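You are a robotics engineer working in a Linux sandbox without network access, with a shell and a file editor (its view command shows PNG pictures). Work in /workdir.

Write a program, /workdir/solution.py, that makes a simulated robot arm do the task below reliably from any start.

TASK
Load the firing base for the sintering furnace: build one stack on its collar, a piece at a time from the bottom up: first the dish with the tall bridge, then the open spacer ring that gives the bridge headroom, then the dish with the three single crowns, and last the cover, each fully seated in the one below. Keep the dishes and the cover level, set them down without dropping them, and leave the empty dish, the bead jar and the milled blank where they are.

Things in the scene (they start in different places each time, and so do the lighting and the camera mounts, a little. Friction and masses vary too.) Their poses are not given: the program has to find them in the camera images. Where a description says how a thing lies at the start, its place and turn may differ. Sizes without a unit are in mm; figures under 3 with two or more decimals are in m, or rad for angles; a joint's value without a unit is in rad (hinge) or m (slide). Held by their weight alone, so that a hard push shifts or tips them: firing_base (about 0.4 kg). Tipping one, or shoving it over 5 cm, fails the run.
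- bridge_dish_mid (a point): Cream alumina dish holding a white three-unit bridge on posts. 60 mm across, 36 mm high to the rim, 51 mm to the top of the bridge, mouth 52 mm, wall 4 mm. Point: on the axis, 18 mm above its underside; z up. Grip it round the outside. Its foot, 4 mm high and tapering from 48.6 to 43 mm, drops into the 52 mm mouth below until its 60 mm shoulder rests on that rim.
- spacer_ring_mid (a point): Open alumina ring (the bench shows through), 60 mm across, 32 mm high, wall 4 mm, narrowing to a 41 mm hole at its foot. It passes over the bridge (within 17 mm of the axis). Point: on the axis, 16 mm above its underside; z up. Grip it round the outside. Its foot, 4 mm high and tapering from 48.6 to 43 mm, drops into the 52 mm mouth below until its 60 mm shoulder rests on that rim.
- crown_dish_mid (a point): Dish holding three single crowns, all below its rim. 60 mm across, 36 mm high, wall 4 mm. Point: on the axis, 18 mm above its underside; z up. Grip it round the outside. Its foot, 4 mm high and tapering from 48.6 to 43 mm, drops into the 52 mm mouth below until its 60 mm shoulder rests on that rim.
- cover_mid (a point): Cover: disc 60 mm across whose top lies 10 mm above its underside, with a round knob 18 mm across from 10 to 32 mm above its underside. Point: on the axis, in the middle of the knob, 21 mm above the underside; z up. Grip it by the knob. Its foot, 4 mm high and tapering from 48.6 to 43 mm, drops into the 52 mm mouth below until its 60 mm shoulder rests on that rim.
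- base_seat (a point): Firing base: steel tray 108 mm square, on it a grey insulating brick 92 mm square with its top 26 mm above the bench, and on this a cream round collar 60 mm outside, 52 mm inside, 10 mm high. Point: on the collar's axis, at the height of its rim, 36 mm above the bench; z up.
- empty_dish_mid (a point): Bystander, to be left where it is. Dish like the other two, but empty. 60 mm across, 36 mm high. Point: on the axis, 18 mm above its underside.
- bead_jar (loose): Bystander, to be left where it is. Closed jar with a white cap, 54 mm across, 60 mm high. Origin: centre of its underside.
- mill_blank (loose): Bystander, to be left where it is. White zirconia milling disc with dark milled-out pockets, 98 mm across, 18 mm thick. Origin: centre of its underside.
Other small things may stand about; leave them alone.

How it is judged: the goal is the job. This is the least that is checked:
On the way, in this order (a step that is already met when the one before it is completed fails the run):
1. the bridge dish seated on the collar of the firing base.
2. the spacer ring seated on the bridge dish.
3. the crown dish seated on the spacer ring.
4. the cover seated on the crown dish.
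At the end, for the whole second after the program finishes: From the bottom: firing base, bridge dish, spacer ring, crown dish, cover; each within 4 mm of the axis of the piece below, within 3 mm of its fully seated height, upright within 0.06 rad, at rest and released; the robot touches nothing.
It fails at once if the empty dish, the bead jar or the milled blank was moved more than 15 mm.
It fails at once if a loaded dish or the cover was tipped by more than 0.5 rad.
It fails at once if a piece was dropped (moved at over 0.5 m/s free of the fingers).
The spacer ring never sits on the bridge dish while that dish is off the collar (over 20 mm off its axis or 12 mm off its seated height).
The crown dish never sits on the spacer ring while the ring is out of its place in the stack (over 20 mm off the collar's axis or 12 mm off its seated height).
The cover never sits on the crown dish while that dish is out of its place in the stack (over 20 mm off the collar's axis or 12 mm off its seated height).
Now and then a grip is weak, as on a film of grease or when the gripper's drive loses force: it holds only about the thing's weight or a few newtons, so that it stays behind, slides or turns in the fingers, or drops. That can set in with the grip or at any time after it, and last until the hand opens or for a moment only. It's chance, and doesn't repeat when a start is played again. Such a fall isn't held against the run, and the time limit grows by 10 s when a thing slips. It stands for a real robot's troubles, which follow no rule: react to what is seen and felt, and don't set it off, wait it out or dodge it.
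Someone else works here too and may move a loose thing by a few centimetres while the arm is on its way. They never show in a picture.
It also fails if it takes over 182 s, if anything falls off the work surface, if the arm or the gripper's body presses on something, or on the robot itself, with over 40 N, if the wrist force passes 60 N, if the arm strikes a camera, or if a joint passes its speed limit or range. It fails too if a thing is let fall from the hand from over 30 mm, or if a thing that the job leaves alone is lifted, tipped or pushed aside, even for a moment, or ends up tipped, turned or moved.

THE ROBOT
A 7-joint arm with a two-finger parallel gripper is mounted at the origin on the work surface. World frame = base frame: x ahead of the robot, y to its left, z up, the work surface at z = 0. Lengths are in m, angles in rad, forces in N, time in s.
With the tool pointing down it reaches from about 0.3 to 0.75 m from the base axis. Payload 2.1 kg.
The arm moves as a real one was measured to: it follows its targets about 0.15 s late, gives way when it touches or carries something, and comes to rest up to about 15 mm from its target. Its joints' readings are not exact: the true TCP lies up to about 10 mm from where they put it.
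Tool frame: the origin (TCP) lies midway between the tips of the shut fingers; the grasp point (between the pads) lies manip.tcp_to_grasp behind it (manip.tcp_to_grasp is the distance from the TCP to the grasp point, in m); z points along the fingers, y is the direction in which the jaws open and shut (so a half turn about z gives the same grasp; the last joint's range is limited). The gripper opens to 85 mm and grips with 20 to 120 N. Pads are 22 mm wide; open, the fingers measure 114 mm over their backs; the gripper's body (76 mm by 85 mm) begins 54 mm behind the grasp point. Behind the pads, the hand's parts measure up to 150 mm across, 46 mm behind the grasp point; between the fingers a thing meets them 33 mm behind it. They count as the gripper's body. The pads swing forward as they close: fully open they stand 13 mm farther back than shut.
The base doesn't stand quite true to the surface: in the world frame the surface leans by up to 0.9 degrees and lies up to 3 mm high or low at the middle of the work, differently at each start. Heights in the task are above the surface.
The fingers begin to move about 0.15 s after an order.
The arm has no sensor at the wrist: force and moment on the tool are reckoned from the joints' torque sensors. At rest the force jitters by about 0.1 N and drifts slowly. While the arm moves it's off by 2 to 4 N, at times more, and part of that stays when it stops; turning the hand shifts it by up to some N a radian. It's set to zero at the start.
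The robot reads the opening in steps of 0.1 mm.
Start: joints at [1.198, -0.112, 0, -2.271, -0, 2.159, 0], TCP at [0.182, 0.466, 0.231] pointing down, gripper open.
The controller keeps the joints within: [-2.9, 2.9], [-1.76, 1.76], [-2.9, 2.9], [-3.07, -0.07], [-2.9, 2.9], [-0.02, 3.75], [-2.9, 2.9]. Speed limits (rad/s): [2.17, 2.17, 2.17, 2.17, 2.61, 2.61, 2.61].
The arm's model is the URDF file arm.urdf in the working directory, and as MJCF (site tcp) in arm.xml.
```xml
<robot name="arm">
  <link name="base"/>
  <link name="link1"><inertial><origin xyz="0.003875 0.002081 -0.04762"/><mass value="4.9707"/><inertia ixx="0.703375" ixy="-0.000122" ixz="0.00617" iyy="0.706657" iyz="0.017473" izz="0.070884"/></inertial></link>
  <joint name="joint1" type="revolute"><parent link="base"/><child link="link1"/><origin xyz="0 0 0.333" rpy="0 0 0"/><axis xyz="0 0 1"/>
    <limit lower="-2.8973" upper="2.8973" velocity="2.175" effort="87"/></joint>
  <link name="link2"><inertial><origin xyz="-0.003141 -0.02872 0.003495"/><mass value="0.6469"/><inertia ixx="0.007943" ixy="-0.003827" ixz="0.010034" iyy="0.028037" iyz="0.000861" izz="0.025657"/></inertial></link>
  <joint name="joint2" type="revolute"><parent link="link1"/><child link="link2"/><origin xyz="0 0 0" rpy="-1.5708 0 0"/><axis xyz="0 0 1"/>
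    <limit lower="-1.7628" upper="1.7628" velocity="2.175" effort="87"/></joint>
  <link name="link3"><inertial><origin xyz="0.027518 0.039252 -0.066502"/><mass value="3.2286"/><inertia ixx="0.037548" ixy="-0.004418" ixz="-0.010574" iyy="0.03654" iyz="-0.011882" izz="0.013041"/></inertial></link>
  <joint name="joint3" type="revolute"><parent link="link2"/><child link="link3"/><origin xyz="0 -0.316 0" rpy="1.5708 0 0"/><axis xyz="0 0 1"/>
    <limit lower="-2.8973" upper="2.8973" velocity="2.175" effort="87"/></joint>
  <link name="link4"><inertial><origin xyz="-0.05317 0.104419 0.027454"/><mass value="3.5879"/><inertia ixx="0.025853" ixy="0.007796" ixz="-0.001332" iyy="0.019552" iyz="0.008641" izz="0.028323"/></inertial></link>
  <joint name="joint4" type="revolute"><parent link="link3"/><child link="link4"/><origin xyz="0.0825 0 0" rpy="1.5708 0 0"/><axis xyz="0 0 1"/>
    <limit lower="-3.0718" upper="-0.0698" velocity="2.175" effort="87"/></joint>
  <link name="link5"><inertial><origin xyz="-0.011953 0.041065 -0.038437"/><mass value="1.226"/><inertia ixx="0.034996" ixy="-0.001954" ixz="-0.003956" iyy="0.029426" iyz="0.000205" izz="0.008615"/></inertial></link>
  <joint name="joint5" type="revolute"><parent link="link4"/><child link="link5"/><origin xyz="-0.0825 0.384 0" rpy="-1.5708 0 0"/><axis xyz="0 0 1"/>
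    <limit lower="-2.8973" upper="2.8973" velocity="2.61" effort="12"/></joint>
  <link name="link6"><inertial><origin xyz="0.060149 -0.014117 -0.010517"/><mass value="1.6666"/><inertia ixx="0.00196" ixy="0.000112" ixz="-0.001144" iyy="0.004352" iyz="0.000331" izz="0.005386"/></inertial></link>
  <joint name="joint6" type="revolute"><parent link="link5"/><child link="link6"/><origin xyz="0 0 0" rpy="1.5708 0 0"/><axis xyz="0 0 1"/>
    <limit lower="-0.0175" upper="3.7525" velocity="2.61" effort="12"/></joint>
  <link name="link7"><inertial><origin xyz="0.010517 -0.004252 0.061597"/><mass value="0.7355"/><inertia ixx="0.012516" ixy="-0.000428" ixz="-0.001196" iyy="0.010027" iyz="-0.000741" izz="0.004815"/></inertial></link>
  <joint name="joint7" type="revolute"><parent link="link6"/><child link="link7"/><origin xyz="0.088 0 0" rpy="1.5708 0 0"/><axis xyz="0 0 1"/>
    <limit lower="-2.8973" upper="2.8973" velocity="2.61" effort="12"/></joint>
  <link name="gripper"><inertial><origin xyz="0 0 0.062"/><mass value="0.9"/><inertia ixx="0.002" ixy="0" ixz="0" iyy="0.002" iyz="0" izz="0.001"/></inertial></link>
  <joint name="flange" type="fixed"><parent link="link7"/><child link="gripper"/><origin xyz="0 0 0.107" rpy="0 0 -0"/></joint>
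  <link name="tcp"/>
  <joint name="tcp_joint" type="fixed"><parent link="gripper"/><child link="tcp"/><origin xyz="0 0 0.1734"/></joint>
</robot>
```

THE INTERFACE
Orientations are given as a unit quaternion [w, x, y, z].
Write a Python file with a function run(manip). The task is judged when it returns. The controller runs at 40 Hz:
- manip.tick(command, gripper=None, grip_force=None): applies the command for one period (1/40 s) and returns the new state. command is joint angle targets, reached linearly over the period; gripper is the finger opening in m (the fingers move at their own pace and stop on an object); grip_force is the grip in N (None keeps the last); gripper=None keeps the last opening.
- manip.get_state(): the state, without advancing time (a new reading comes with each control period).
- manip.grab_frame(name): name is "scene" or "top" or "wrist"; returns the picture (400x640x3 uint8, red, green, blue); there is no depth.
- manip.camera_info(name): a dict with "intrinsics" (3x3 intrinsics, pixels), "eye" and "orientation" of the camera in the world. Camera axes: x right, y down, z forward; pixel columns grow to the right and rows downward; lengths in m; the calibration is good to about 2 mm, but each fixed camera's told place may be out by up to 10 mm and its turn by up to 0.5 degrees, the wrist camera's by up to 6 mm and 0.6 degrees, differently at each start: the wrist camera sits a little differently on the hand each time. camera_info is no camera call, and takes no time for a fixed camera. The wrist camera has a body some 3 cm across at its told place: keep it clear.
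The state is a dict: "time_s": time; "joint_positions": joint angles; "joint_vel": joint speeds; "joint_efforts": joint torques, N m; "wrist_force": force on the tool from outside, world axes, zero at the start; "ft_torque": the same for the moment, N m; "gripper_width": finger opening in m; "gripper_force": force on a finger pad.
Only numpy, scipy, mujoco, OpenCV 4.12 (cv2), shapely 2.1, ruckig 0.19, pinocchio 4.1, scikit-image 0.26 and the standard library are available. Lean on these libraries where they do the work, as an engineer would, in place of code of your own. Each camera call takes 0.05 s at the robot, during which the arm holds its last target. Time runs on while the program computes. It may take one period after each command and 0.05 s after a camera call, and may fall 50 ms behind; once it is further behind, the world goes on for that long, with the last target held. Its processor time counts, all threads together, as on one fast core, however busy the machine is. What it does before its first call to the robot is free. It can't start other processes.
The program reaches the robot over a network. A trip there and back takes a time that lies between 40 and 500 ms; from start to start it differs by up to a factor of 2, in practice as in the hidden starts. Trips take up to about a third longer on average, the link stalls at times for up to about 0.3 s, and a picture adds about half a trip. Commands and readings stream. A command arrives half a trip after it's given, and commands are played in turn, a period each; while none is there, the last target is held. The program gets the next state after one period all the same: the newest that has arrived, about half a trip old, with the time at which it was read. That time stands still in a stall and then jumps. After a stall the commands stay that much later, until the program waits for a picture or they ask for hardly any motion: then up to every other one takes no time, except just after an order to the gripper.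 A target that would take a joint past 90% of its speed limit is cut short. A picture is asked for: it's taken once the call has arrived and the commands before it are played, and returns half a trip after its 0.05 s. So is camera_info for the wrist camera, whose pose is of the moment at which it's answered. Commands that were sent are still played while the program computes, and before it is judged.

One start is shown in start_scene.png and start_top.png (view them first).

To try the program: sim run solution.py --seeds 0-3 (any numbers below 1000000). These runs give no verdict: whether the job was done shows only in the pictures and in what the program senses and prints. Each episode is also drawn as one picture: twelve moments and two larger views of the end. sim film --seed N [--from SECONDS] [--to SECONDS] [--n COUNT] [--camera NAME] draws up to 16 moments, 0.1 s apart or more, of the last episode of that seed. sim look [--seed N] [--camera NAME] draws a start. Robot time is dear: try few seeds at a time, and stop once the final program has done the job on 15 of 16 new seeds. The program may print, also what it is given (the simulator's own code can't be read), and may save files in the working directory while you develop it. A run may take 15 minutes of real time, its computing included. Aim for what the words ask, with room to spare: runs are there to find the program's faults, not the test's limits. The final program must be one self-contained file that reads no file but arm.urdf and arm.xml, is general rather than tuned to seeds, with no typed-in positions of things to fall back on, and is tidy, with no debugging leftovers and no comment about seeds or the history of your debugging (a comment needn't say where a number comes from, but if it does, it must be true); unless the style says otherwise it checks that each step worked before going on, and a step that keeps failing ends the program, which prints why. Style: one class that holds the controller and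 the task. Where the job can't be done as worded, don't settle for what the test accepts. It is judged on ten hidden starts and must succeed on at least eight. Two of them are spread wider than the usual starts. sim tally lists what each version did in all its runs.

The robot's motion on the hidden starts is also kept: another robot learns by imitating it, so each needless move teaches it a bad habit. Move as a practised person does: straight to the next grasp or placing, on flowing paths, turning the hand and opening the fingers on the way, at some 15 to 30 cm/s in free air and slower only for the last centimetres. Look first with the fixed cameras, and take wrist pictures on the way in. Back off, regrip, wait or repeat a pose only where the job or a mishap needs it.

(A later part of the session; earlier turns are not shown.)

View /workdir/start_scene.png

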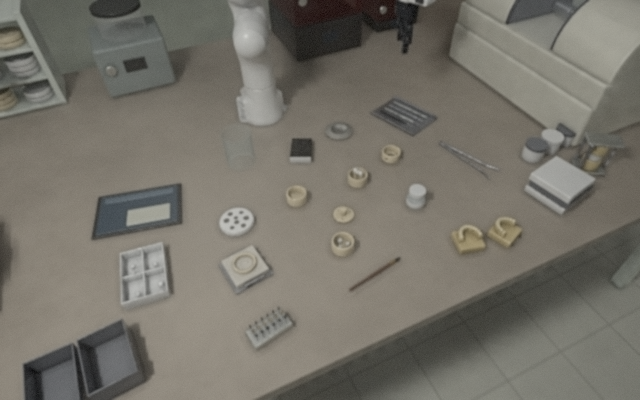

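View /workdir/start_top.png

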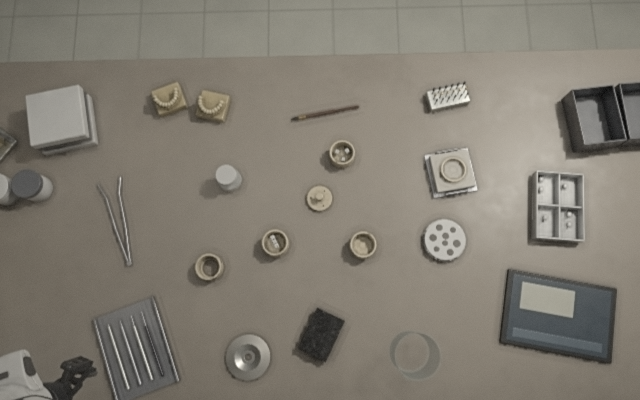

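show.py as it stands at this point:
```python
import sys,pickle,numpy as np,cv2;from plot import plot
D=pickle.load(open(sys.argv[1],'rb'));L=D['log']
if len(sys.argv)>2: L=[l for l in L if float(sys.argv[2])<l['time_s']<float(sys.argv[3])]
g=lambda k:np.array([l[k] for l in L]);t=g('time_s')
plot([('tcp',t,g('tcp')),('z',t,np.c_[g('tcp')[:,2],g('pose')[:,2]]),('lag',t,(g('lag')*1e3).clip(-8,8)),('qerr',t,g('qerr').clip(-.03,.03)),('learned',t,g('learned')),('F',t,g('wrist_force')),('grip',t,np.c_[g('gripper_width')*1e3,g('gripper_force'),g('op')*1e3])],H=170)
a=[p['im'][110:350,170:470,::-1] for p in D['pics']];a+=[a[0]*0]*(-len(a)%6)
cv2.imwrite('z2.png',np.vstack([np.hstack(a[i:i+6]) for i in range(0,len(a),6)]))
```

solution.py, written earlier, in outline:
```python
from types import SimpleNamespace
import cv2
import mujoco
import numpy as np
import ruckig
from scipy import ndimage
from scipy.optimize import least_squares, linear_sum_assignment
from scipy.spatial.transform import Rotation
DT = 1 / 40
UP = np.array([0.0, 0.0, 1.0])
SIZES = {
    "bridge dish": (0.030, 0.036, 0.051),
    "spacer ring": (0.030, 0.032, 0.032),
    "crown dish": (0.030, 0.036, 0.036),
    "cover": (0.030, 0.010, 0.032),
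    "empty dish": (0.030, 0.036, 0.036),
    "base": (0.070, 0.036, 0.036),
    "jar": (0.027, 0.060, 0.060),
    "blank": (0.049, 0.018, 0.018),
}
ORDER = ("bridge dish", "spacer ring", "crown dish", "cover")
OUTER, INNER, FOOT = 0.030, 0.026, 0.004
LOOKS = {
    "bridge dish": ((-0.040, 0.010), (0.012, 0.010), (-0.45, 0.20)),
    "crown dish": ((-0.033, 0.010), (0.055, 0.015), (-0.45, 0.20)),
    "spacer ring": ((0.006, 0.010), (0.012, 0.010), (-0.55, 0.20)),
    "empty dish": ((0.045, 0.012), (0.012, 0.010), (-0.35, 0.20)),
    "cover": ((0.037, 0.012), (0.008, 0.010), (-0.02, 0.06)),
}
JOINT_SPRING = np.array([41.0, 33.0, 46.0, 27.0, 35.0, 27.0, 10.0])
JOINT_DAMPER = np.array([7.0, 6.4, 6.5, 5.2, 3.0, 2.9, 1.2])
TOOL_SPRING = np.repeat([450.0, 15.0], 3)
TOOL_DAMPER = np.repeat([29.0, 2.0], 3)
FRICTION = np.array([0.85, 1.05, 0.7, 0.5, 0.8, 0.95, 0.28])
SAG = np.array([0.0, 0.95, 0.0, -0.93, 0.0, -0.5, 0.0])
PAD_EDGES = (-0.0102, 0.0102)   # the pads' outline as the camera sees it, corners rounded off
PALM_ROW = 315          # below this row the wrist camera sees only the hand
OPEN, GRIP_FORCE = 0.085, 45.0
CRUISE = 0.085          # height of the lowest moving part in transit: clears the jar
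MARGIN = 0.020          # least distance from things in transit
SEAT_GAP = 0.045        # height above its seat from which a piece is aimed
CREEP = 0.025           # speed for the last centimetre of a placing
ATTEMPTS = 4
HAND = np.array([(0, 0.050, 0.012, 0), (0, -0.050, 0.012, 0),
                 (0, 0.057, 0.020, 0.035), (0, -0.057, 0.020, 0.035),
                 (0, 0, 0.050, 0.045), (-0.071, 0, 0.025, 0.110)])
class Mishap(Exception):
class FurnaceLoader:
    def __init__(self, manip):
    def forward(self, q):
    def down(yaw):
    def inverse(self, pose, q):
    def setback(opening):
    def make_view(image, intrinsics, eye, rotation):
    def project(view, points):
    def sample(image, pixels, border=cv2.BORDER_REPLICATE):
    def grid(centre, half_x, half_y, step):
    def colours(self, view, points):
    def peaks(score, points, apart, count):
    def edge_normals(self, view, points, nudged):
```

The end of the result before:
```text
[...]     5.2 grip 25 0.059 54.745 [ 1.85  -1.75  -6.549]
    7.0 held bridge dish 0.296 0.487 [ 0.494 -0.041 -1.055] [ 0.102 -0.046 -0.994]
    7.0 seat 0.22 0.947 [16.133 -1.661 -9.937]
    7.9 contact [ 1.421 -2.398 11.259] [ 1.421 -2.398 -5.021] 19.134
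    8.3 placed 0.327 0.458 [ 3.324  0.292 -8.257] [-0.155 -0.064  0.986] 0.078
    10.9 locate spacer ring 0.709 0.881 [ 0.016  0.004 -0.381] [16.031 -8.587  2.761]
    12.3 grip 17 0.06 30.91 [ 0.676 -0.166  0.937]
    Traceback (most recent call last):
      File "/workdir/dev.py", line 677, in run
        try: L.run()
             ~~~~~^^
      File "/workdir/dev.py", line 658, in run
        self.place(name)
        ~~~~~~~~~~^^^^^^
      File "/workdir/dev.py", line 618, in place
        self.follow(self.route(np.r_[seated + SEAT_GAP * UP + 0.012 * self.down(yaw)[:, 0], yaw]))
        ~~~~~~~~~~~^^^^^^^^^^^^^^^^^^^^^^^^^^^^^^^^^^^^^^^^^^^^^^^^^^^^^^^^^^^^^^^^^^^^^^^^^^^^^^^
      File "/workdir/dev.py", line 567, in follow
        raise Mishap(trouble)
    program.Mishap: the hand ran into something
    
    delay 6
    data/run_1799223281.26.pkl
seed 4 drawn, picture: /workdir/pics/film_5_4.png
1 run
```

```bash
cd /workdir; python show.py data/run_1799223281.26.pkl
```

View /workdir/z.png

View /workdir/z2.png

View /workdir/pics/film_5_4.png

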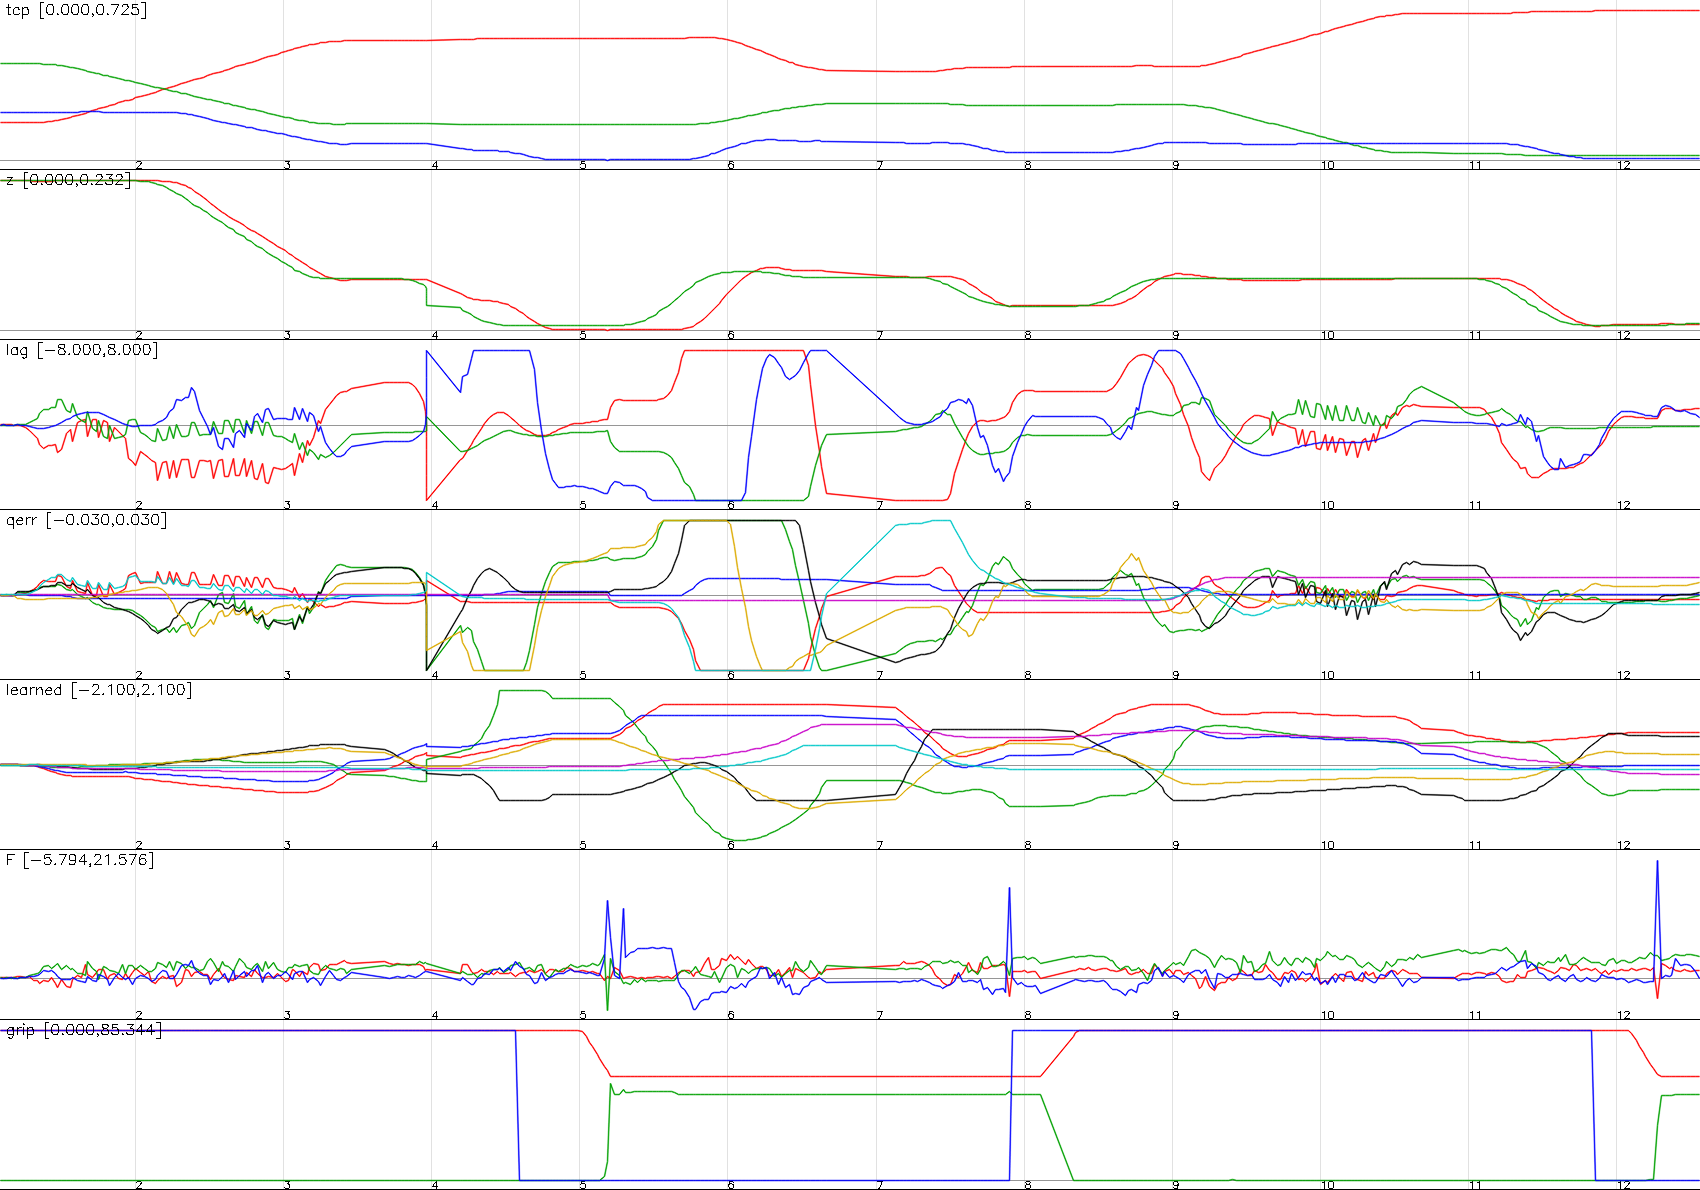

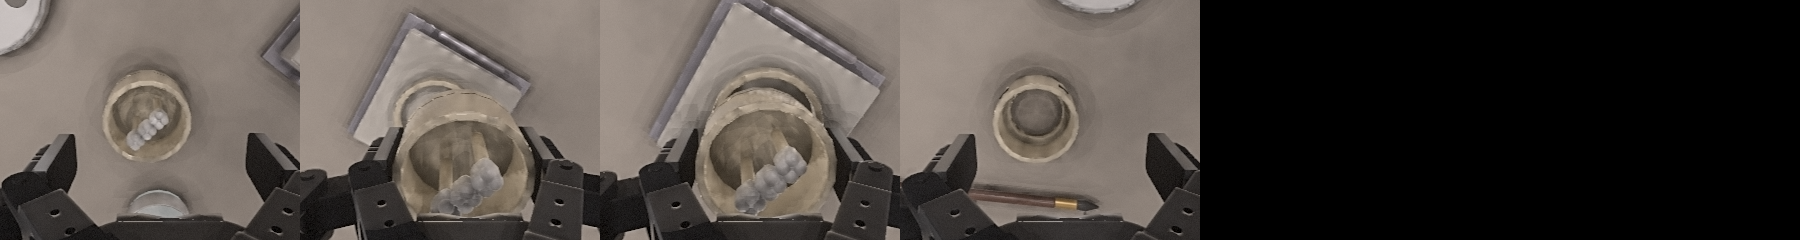

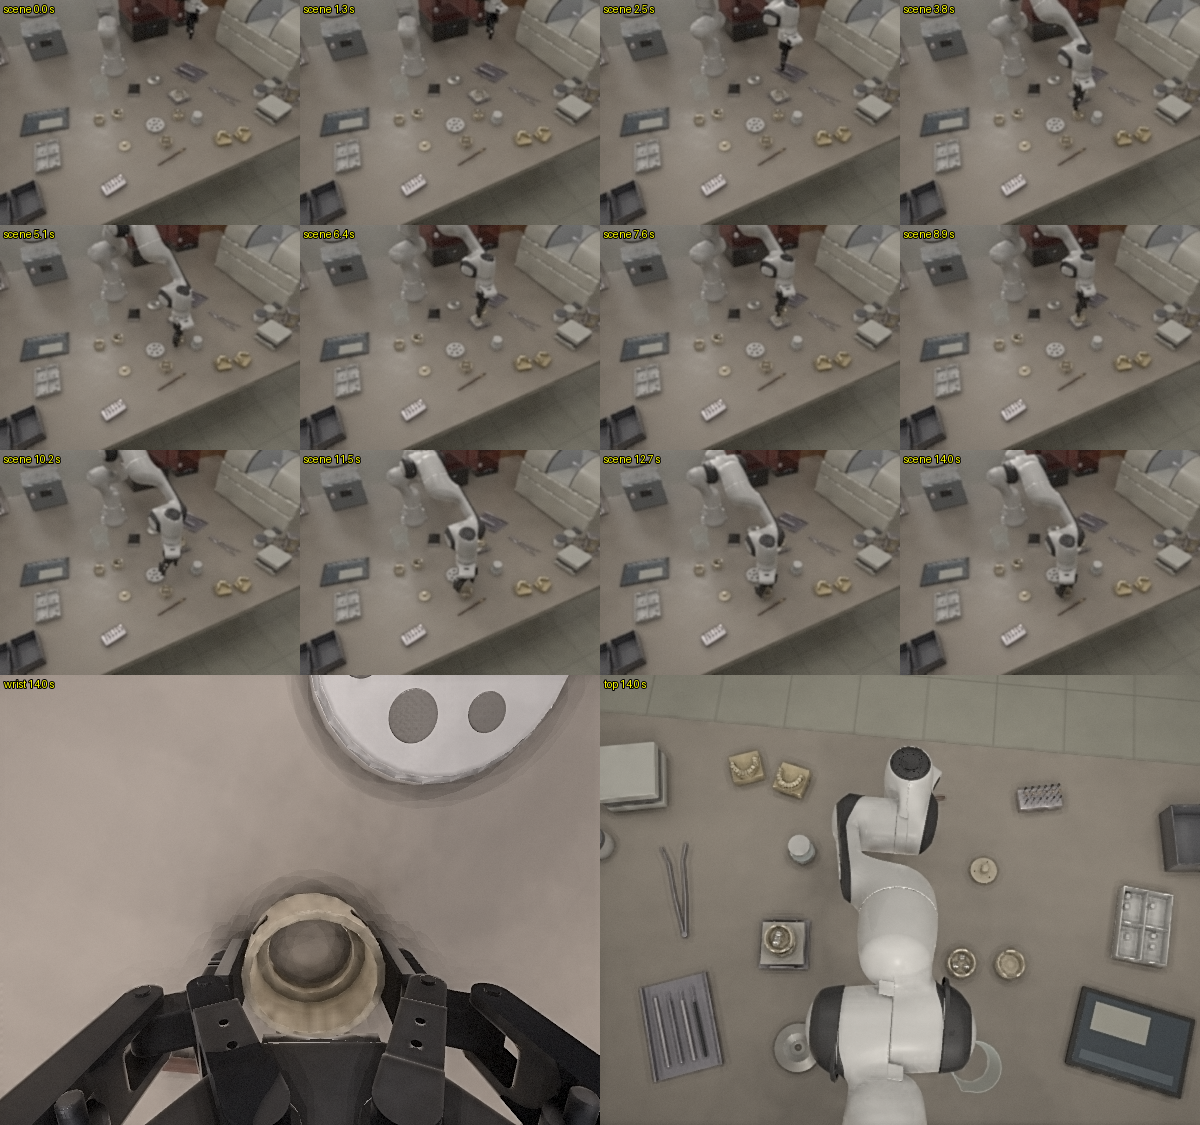

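```bash
cd /workdir; python -c "
import pickle,cv2,numpy as np
D=pickle.load(open('data/run_1799223281.26.pkl','rb'))
cv2.imwrite('z2.png',np.hstack([cv2.resize(p['im'][170:340,230:430,::-1],None,fx=4.5,fy=4.5,interpolation=cv2.INTER_CUBIC) for p in D['pics'][1:3]]))"
```

View /workdir/z2.png

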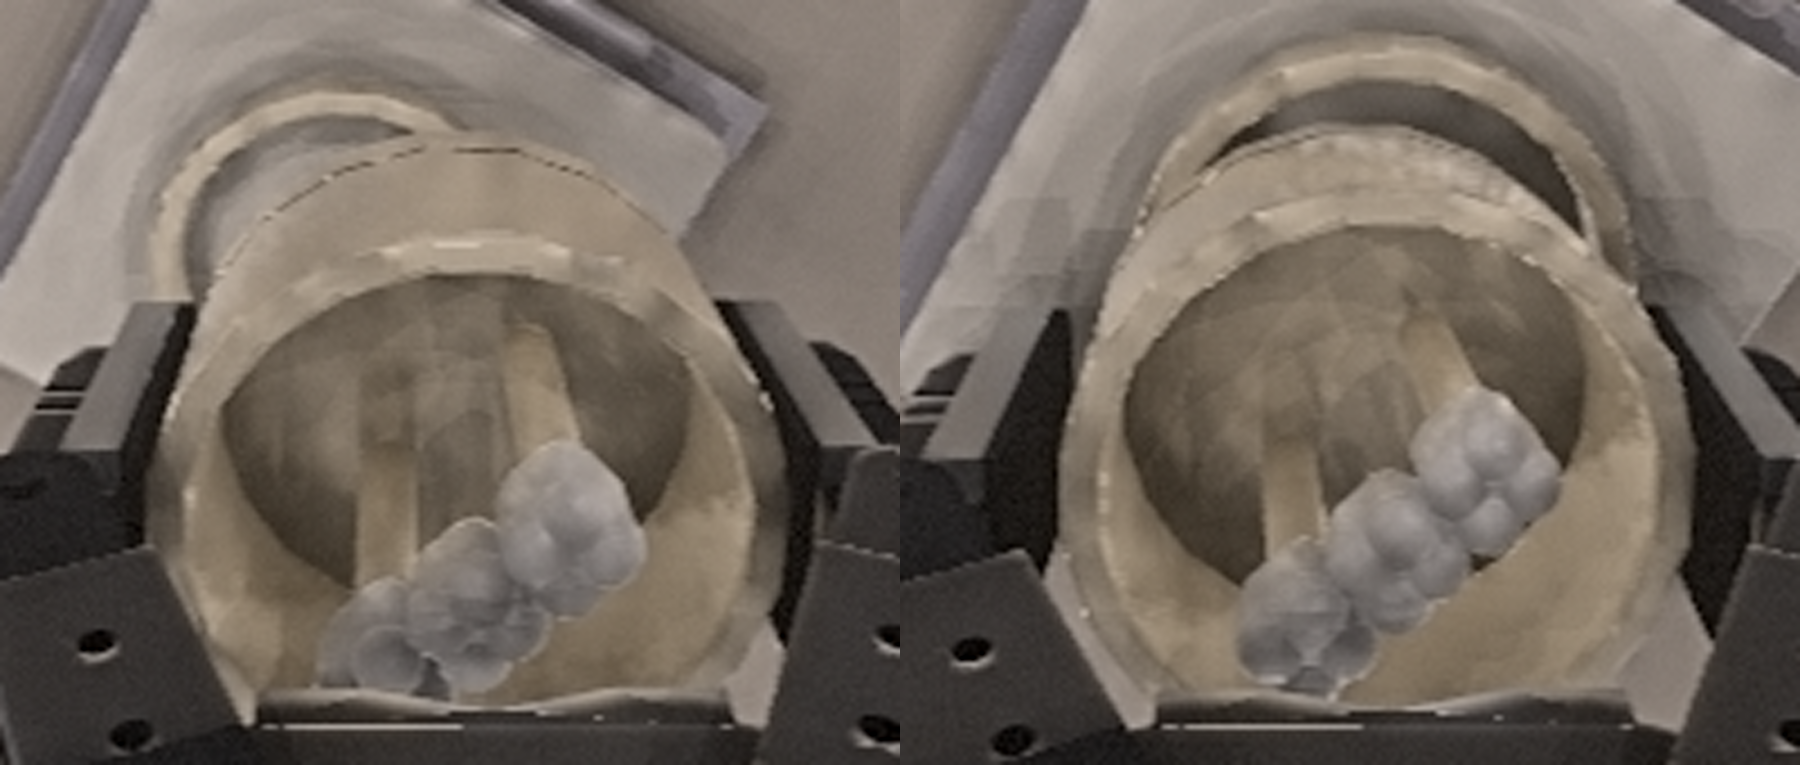

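```bash
cd /workdir; cat > t11.py <<'E'
from solution import *
import pickle,glob,time
np.set_printoptions(precision=2,suppress=True,linewidth=160)
class Mn:
    def get_state(s): return dict(joint_positions=np.array([1.198,-.112,0,-2.271,0,2.159,0]))
L=FurnaceLoader(Mn());Q=L.camera_rotation
for f in sorted(glob.glob('data/arm*')):
    D=pickle.load(open(f,'rb'));im,a,b,_,_=D['pics'][0];wi=D['wi'];p,Rt,_=L.forward(b['joint_positions'])
    L.wrist_intrinsics=wi['intrinsics'];L.mount_eye=Rt.T@(wi['eye']-p);L.mount_rotation=Rt.T@Q(wi);L.calibrate_wrist(im,b['gripper_width'])
    ci=D['top'][1];W=L.survey(L.make_view(D['top'][0],ci['intrinsics'],ci['eye'],Q(ci)),list(LOOKS));N=list(LOOKS)+['base'];obs=[]
    for im,a,b,pp,_ in D['pics'][1:]:
        p,Rt,_=L.forward(b['joint_positions']);v=L.make_view(im,wi['intrinsics'],p+Rt@L.mount_eye,Rt@L.mount_rotation)
        for k,n in enumerate(N):
            u=L.project(v,W[n])
            if not(60<u[0]<580 and 50<u[1]<245):continue
            c=L.rim_candidates(v,W[n],.035,n=='cover',(-.01,0,.01))
            if not c or c[0][0]<.45: continue
            x,ax,q=L.fit_rim(v,c[0][1],n=='cover')
            if q>.8: obs.append((k,b['joint_positions'],Rt.T@(x-p)))
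    def res(x):
        r=[]
        for k,q,o in obs:
            p,Rt,_=L.forward(q+x[:7]);r.append(p+Rt@Rotation.from_rotvec([*x[7:9],0]).apply(o)-x[9:].reshape(-1,3)[k])
        return np.r_[np.ravel(r)*1e3,x[:7]/.03,x[7:9]/.01]
    x0=np.r_[np.zeros(9),np.ravel([W[n] for n in N])]
    r=least_squares(res,x0);print(len(obs),np.std(r.fun[:-9].reshape(-1,3),0),r.x[:9]*1e3,np.sqrt(np.diag(np.linalg.inv(r.jac.T@r.jac)))[:9]*1e3*.5);print((r.x-x0)[9:].reshape(-1,3).T*1e3)
    for _,q,_ in obs[::8]:
        p,R0,_=L.forward(q);p1,R1,_=L.forward(q+r.x[:7]);print('  ',p,(p1-p)*1e3,Rotation.from_matrix(R1@R0.T).as_rotvec()*1e3)
E
python t11.py
```

```text
22 [0.27 0.49 0.42] [  0.     6.03  12.1    8.76  19.49 -11.57   6.54   5.88  -3.64] [14.96  6.93  3.94  4.69  3.72  4.58  3.79  2.59  2.5 ]
[[10.33 11.69 13.83 12.23 12.73  7.44]
 [ 8.24  0.47  5.97 -0.44  3.1   4.65]
 [ 1.26  2.35  1.03  3.83  3.72  1.16]]
   [ 0.43 -0.23  0.13] [ 3.86  7.23 -0.39] [15.42  1.95 -9.13]
   [ 0.62 -0.16  0.08] [ 2.19 11.02 -1.09] [21.65  3.85 -9.25]
   [0.43 0.26 0.08] [-4.37  7.13 -0.68] [  6.44  14.48 -10.47]
26 [0.33 0.22 0.39] [ -0.   -15.95  12.43  -2.6   20.79  -5.46   9.91   0.8   -5.81] [14.98  6.66  5.68  4.02  2.75  3.93  3.24  1.67  2.1 ]
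[[ 9.71  5.31  8.27  6.62  0.14 12.38]
 [-2.33  4.35  1.22  6.3   7.37  1.81]
 [ 2.28  5.95  2.73  8.63 14.09  4.21]]
   [0.48 0.09 0.13] [-1.4   8.53  6.24] [ 15.2   -4.91 -13.05]
   [ 0.46 -0.23  0.08] [4.92 7.62 6.8 ] [  9.61 -13.6  -14.4 ]
   [ 0.58 -0.15  0.08] [ 3.66 10.27  8.1 ] [ 16.46 -12.19 -13.6 ]
   [ 0.59 -0.15  0.13] [ 3.18 10.74  8.23] [ 16.88 -12.22 -11.85]
```

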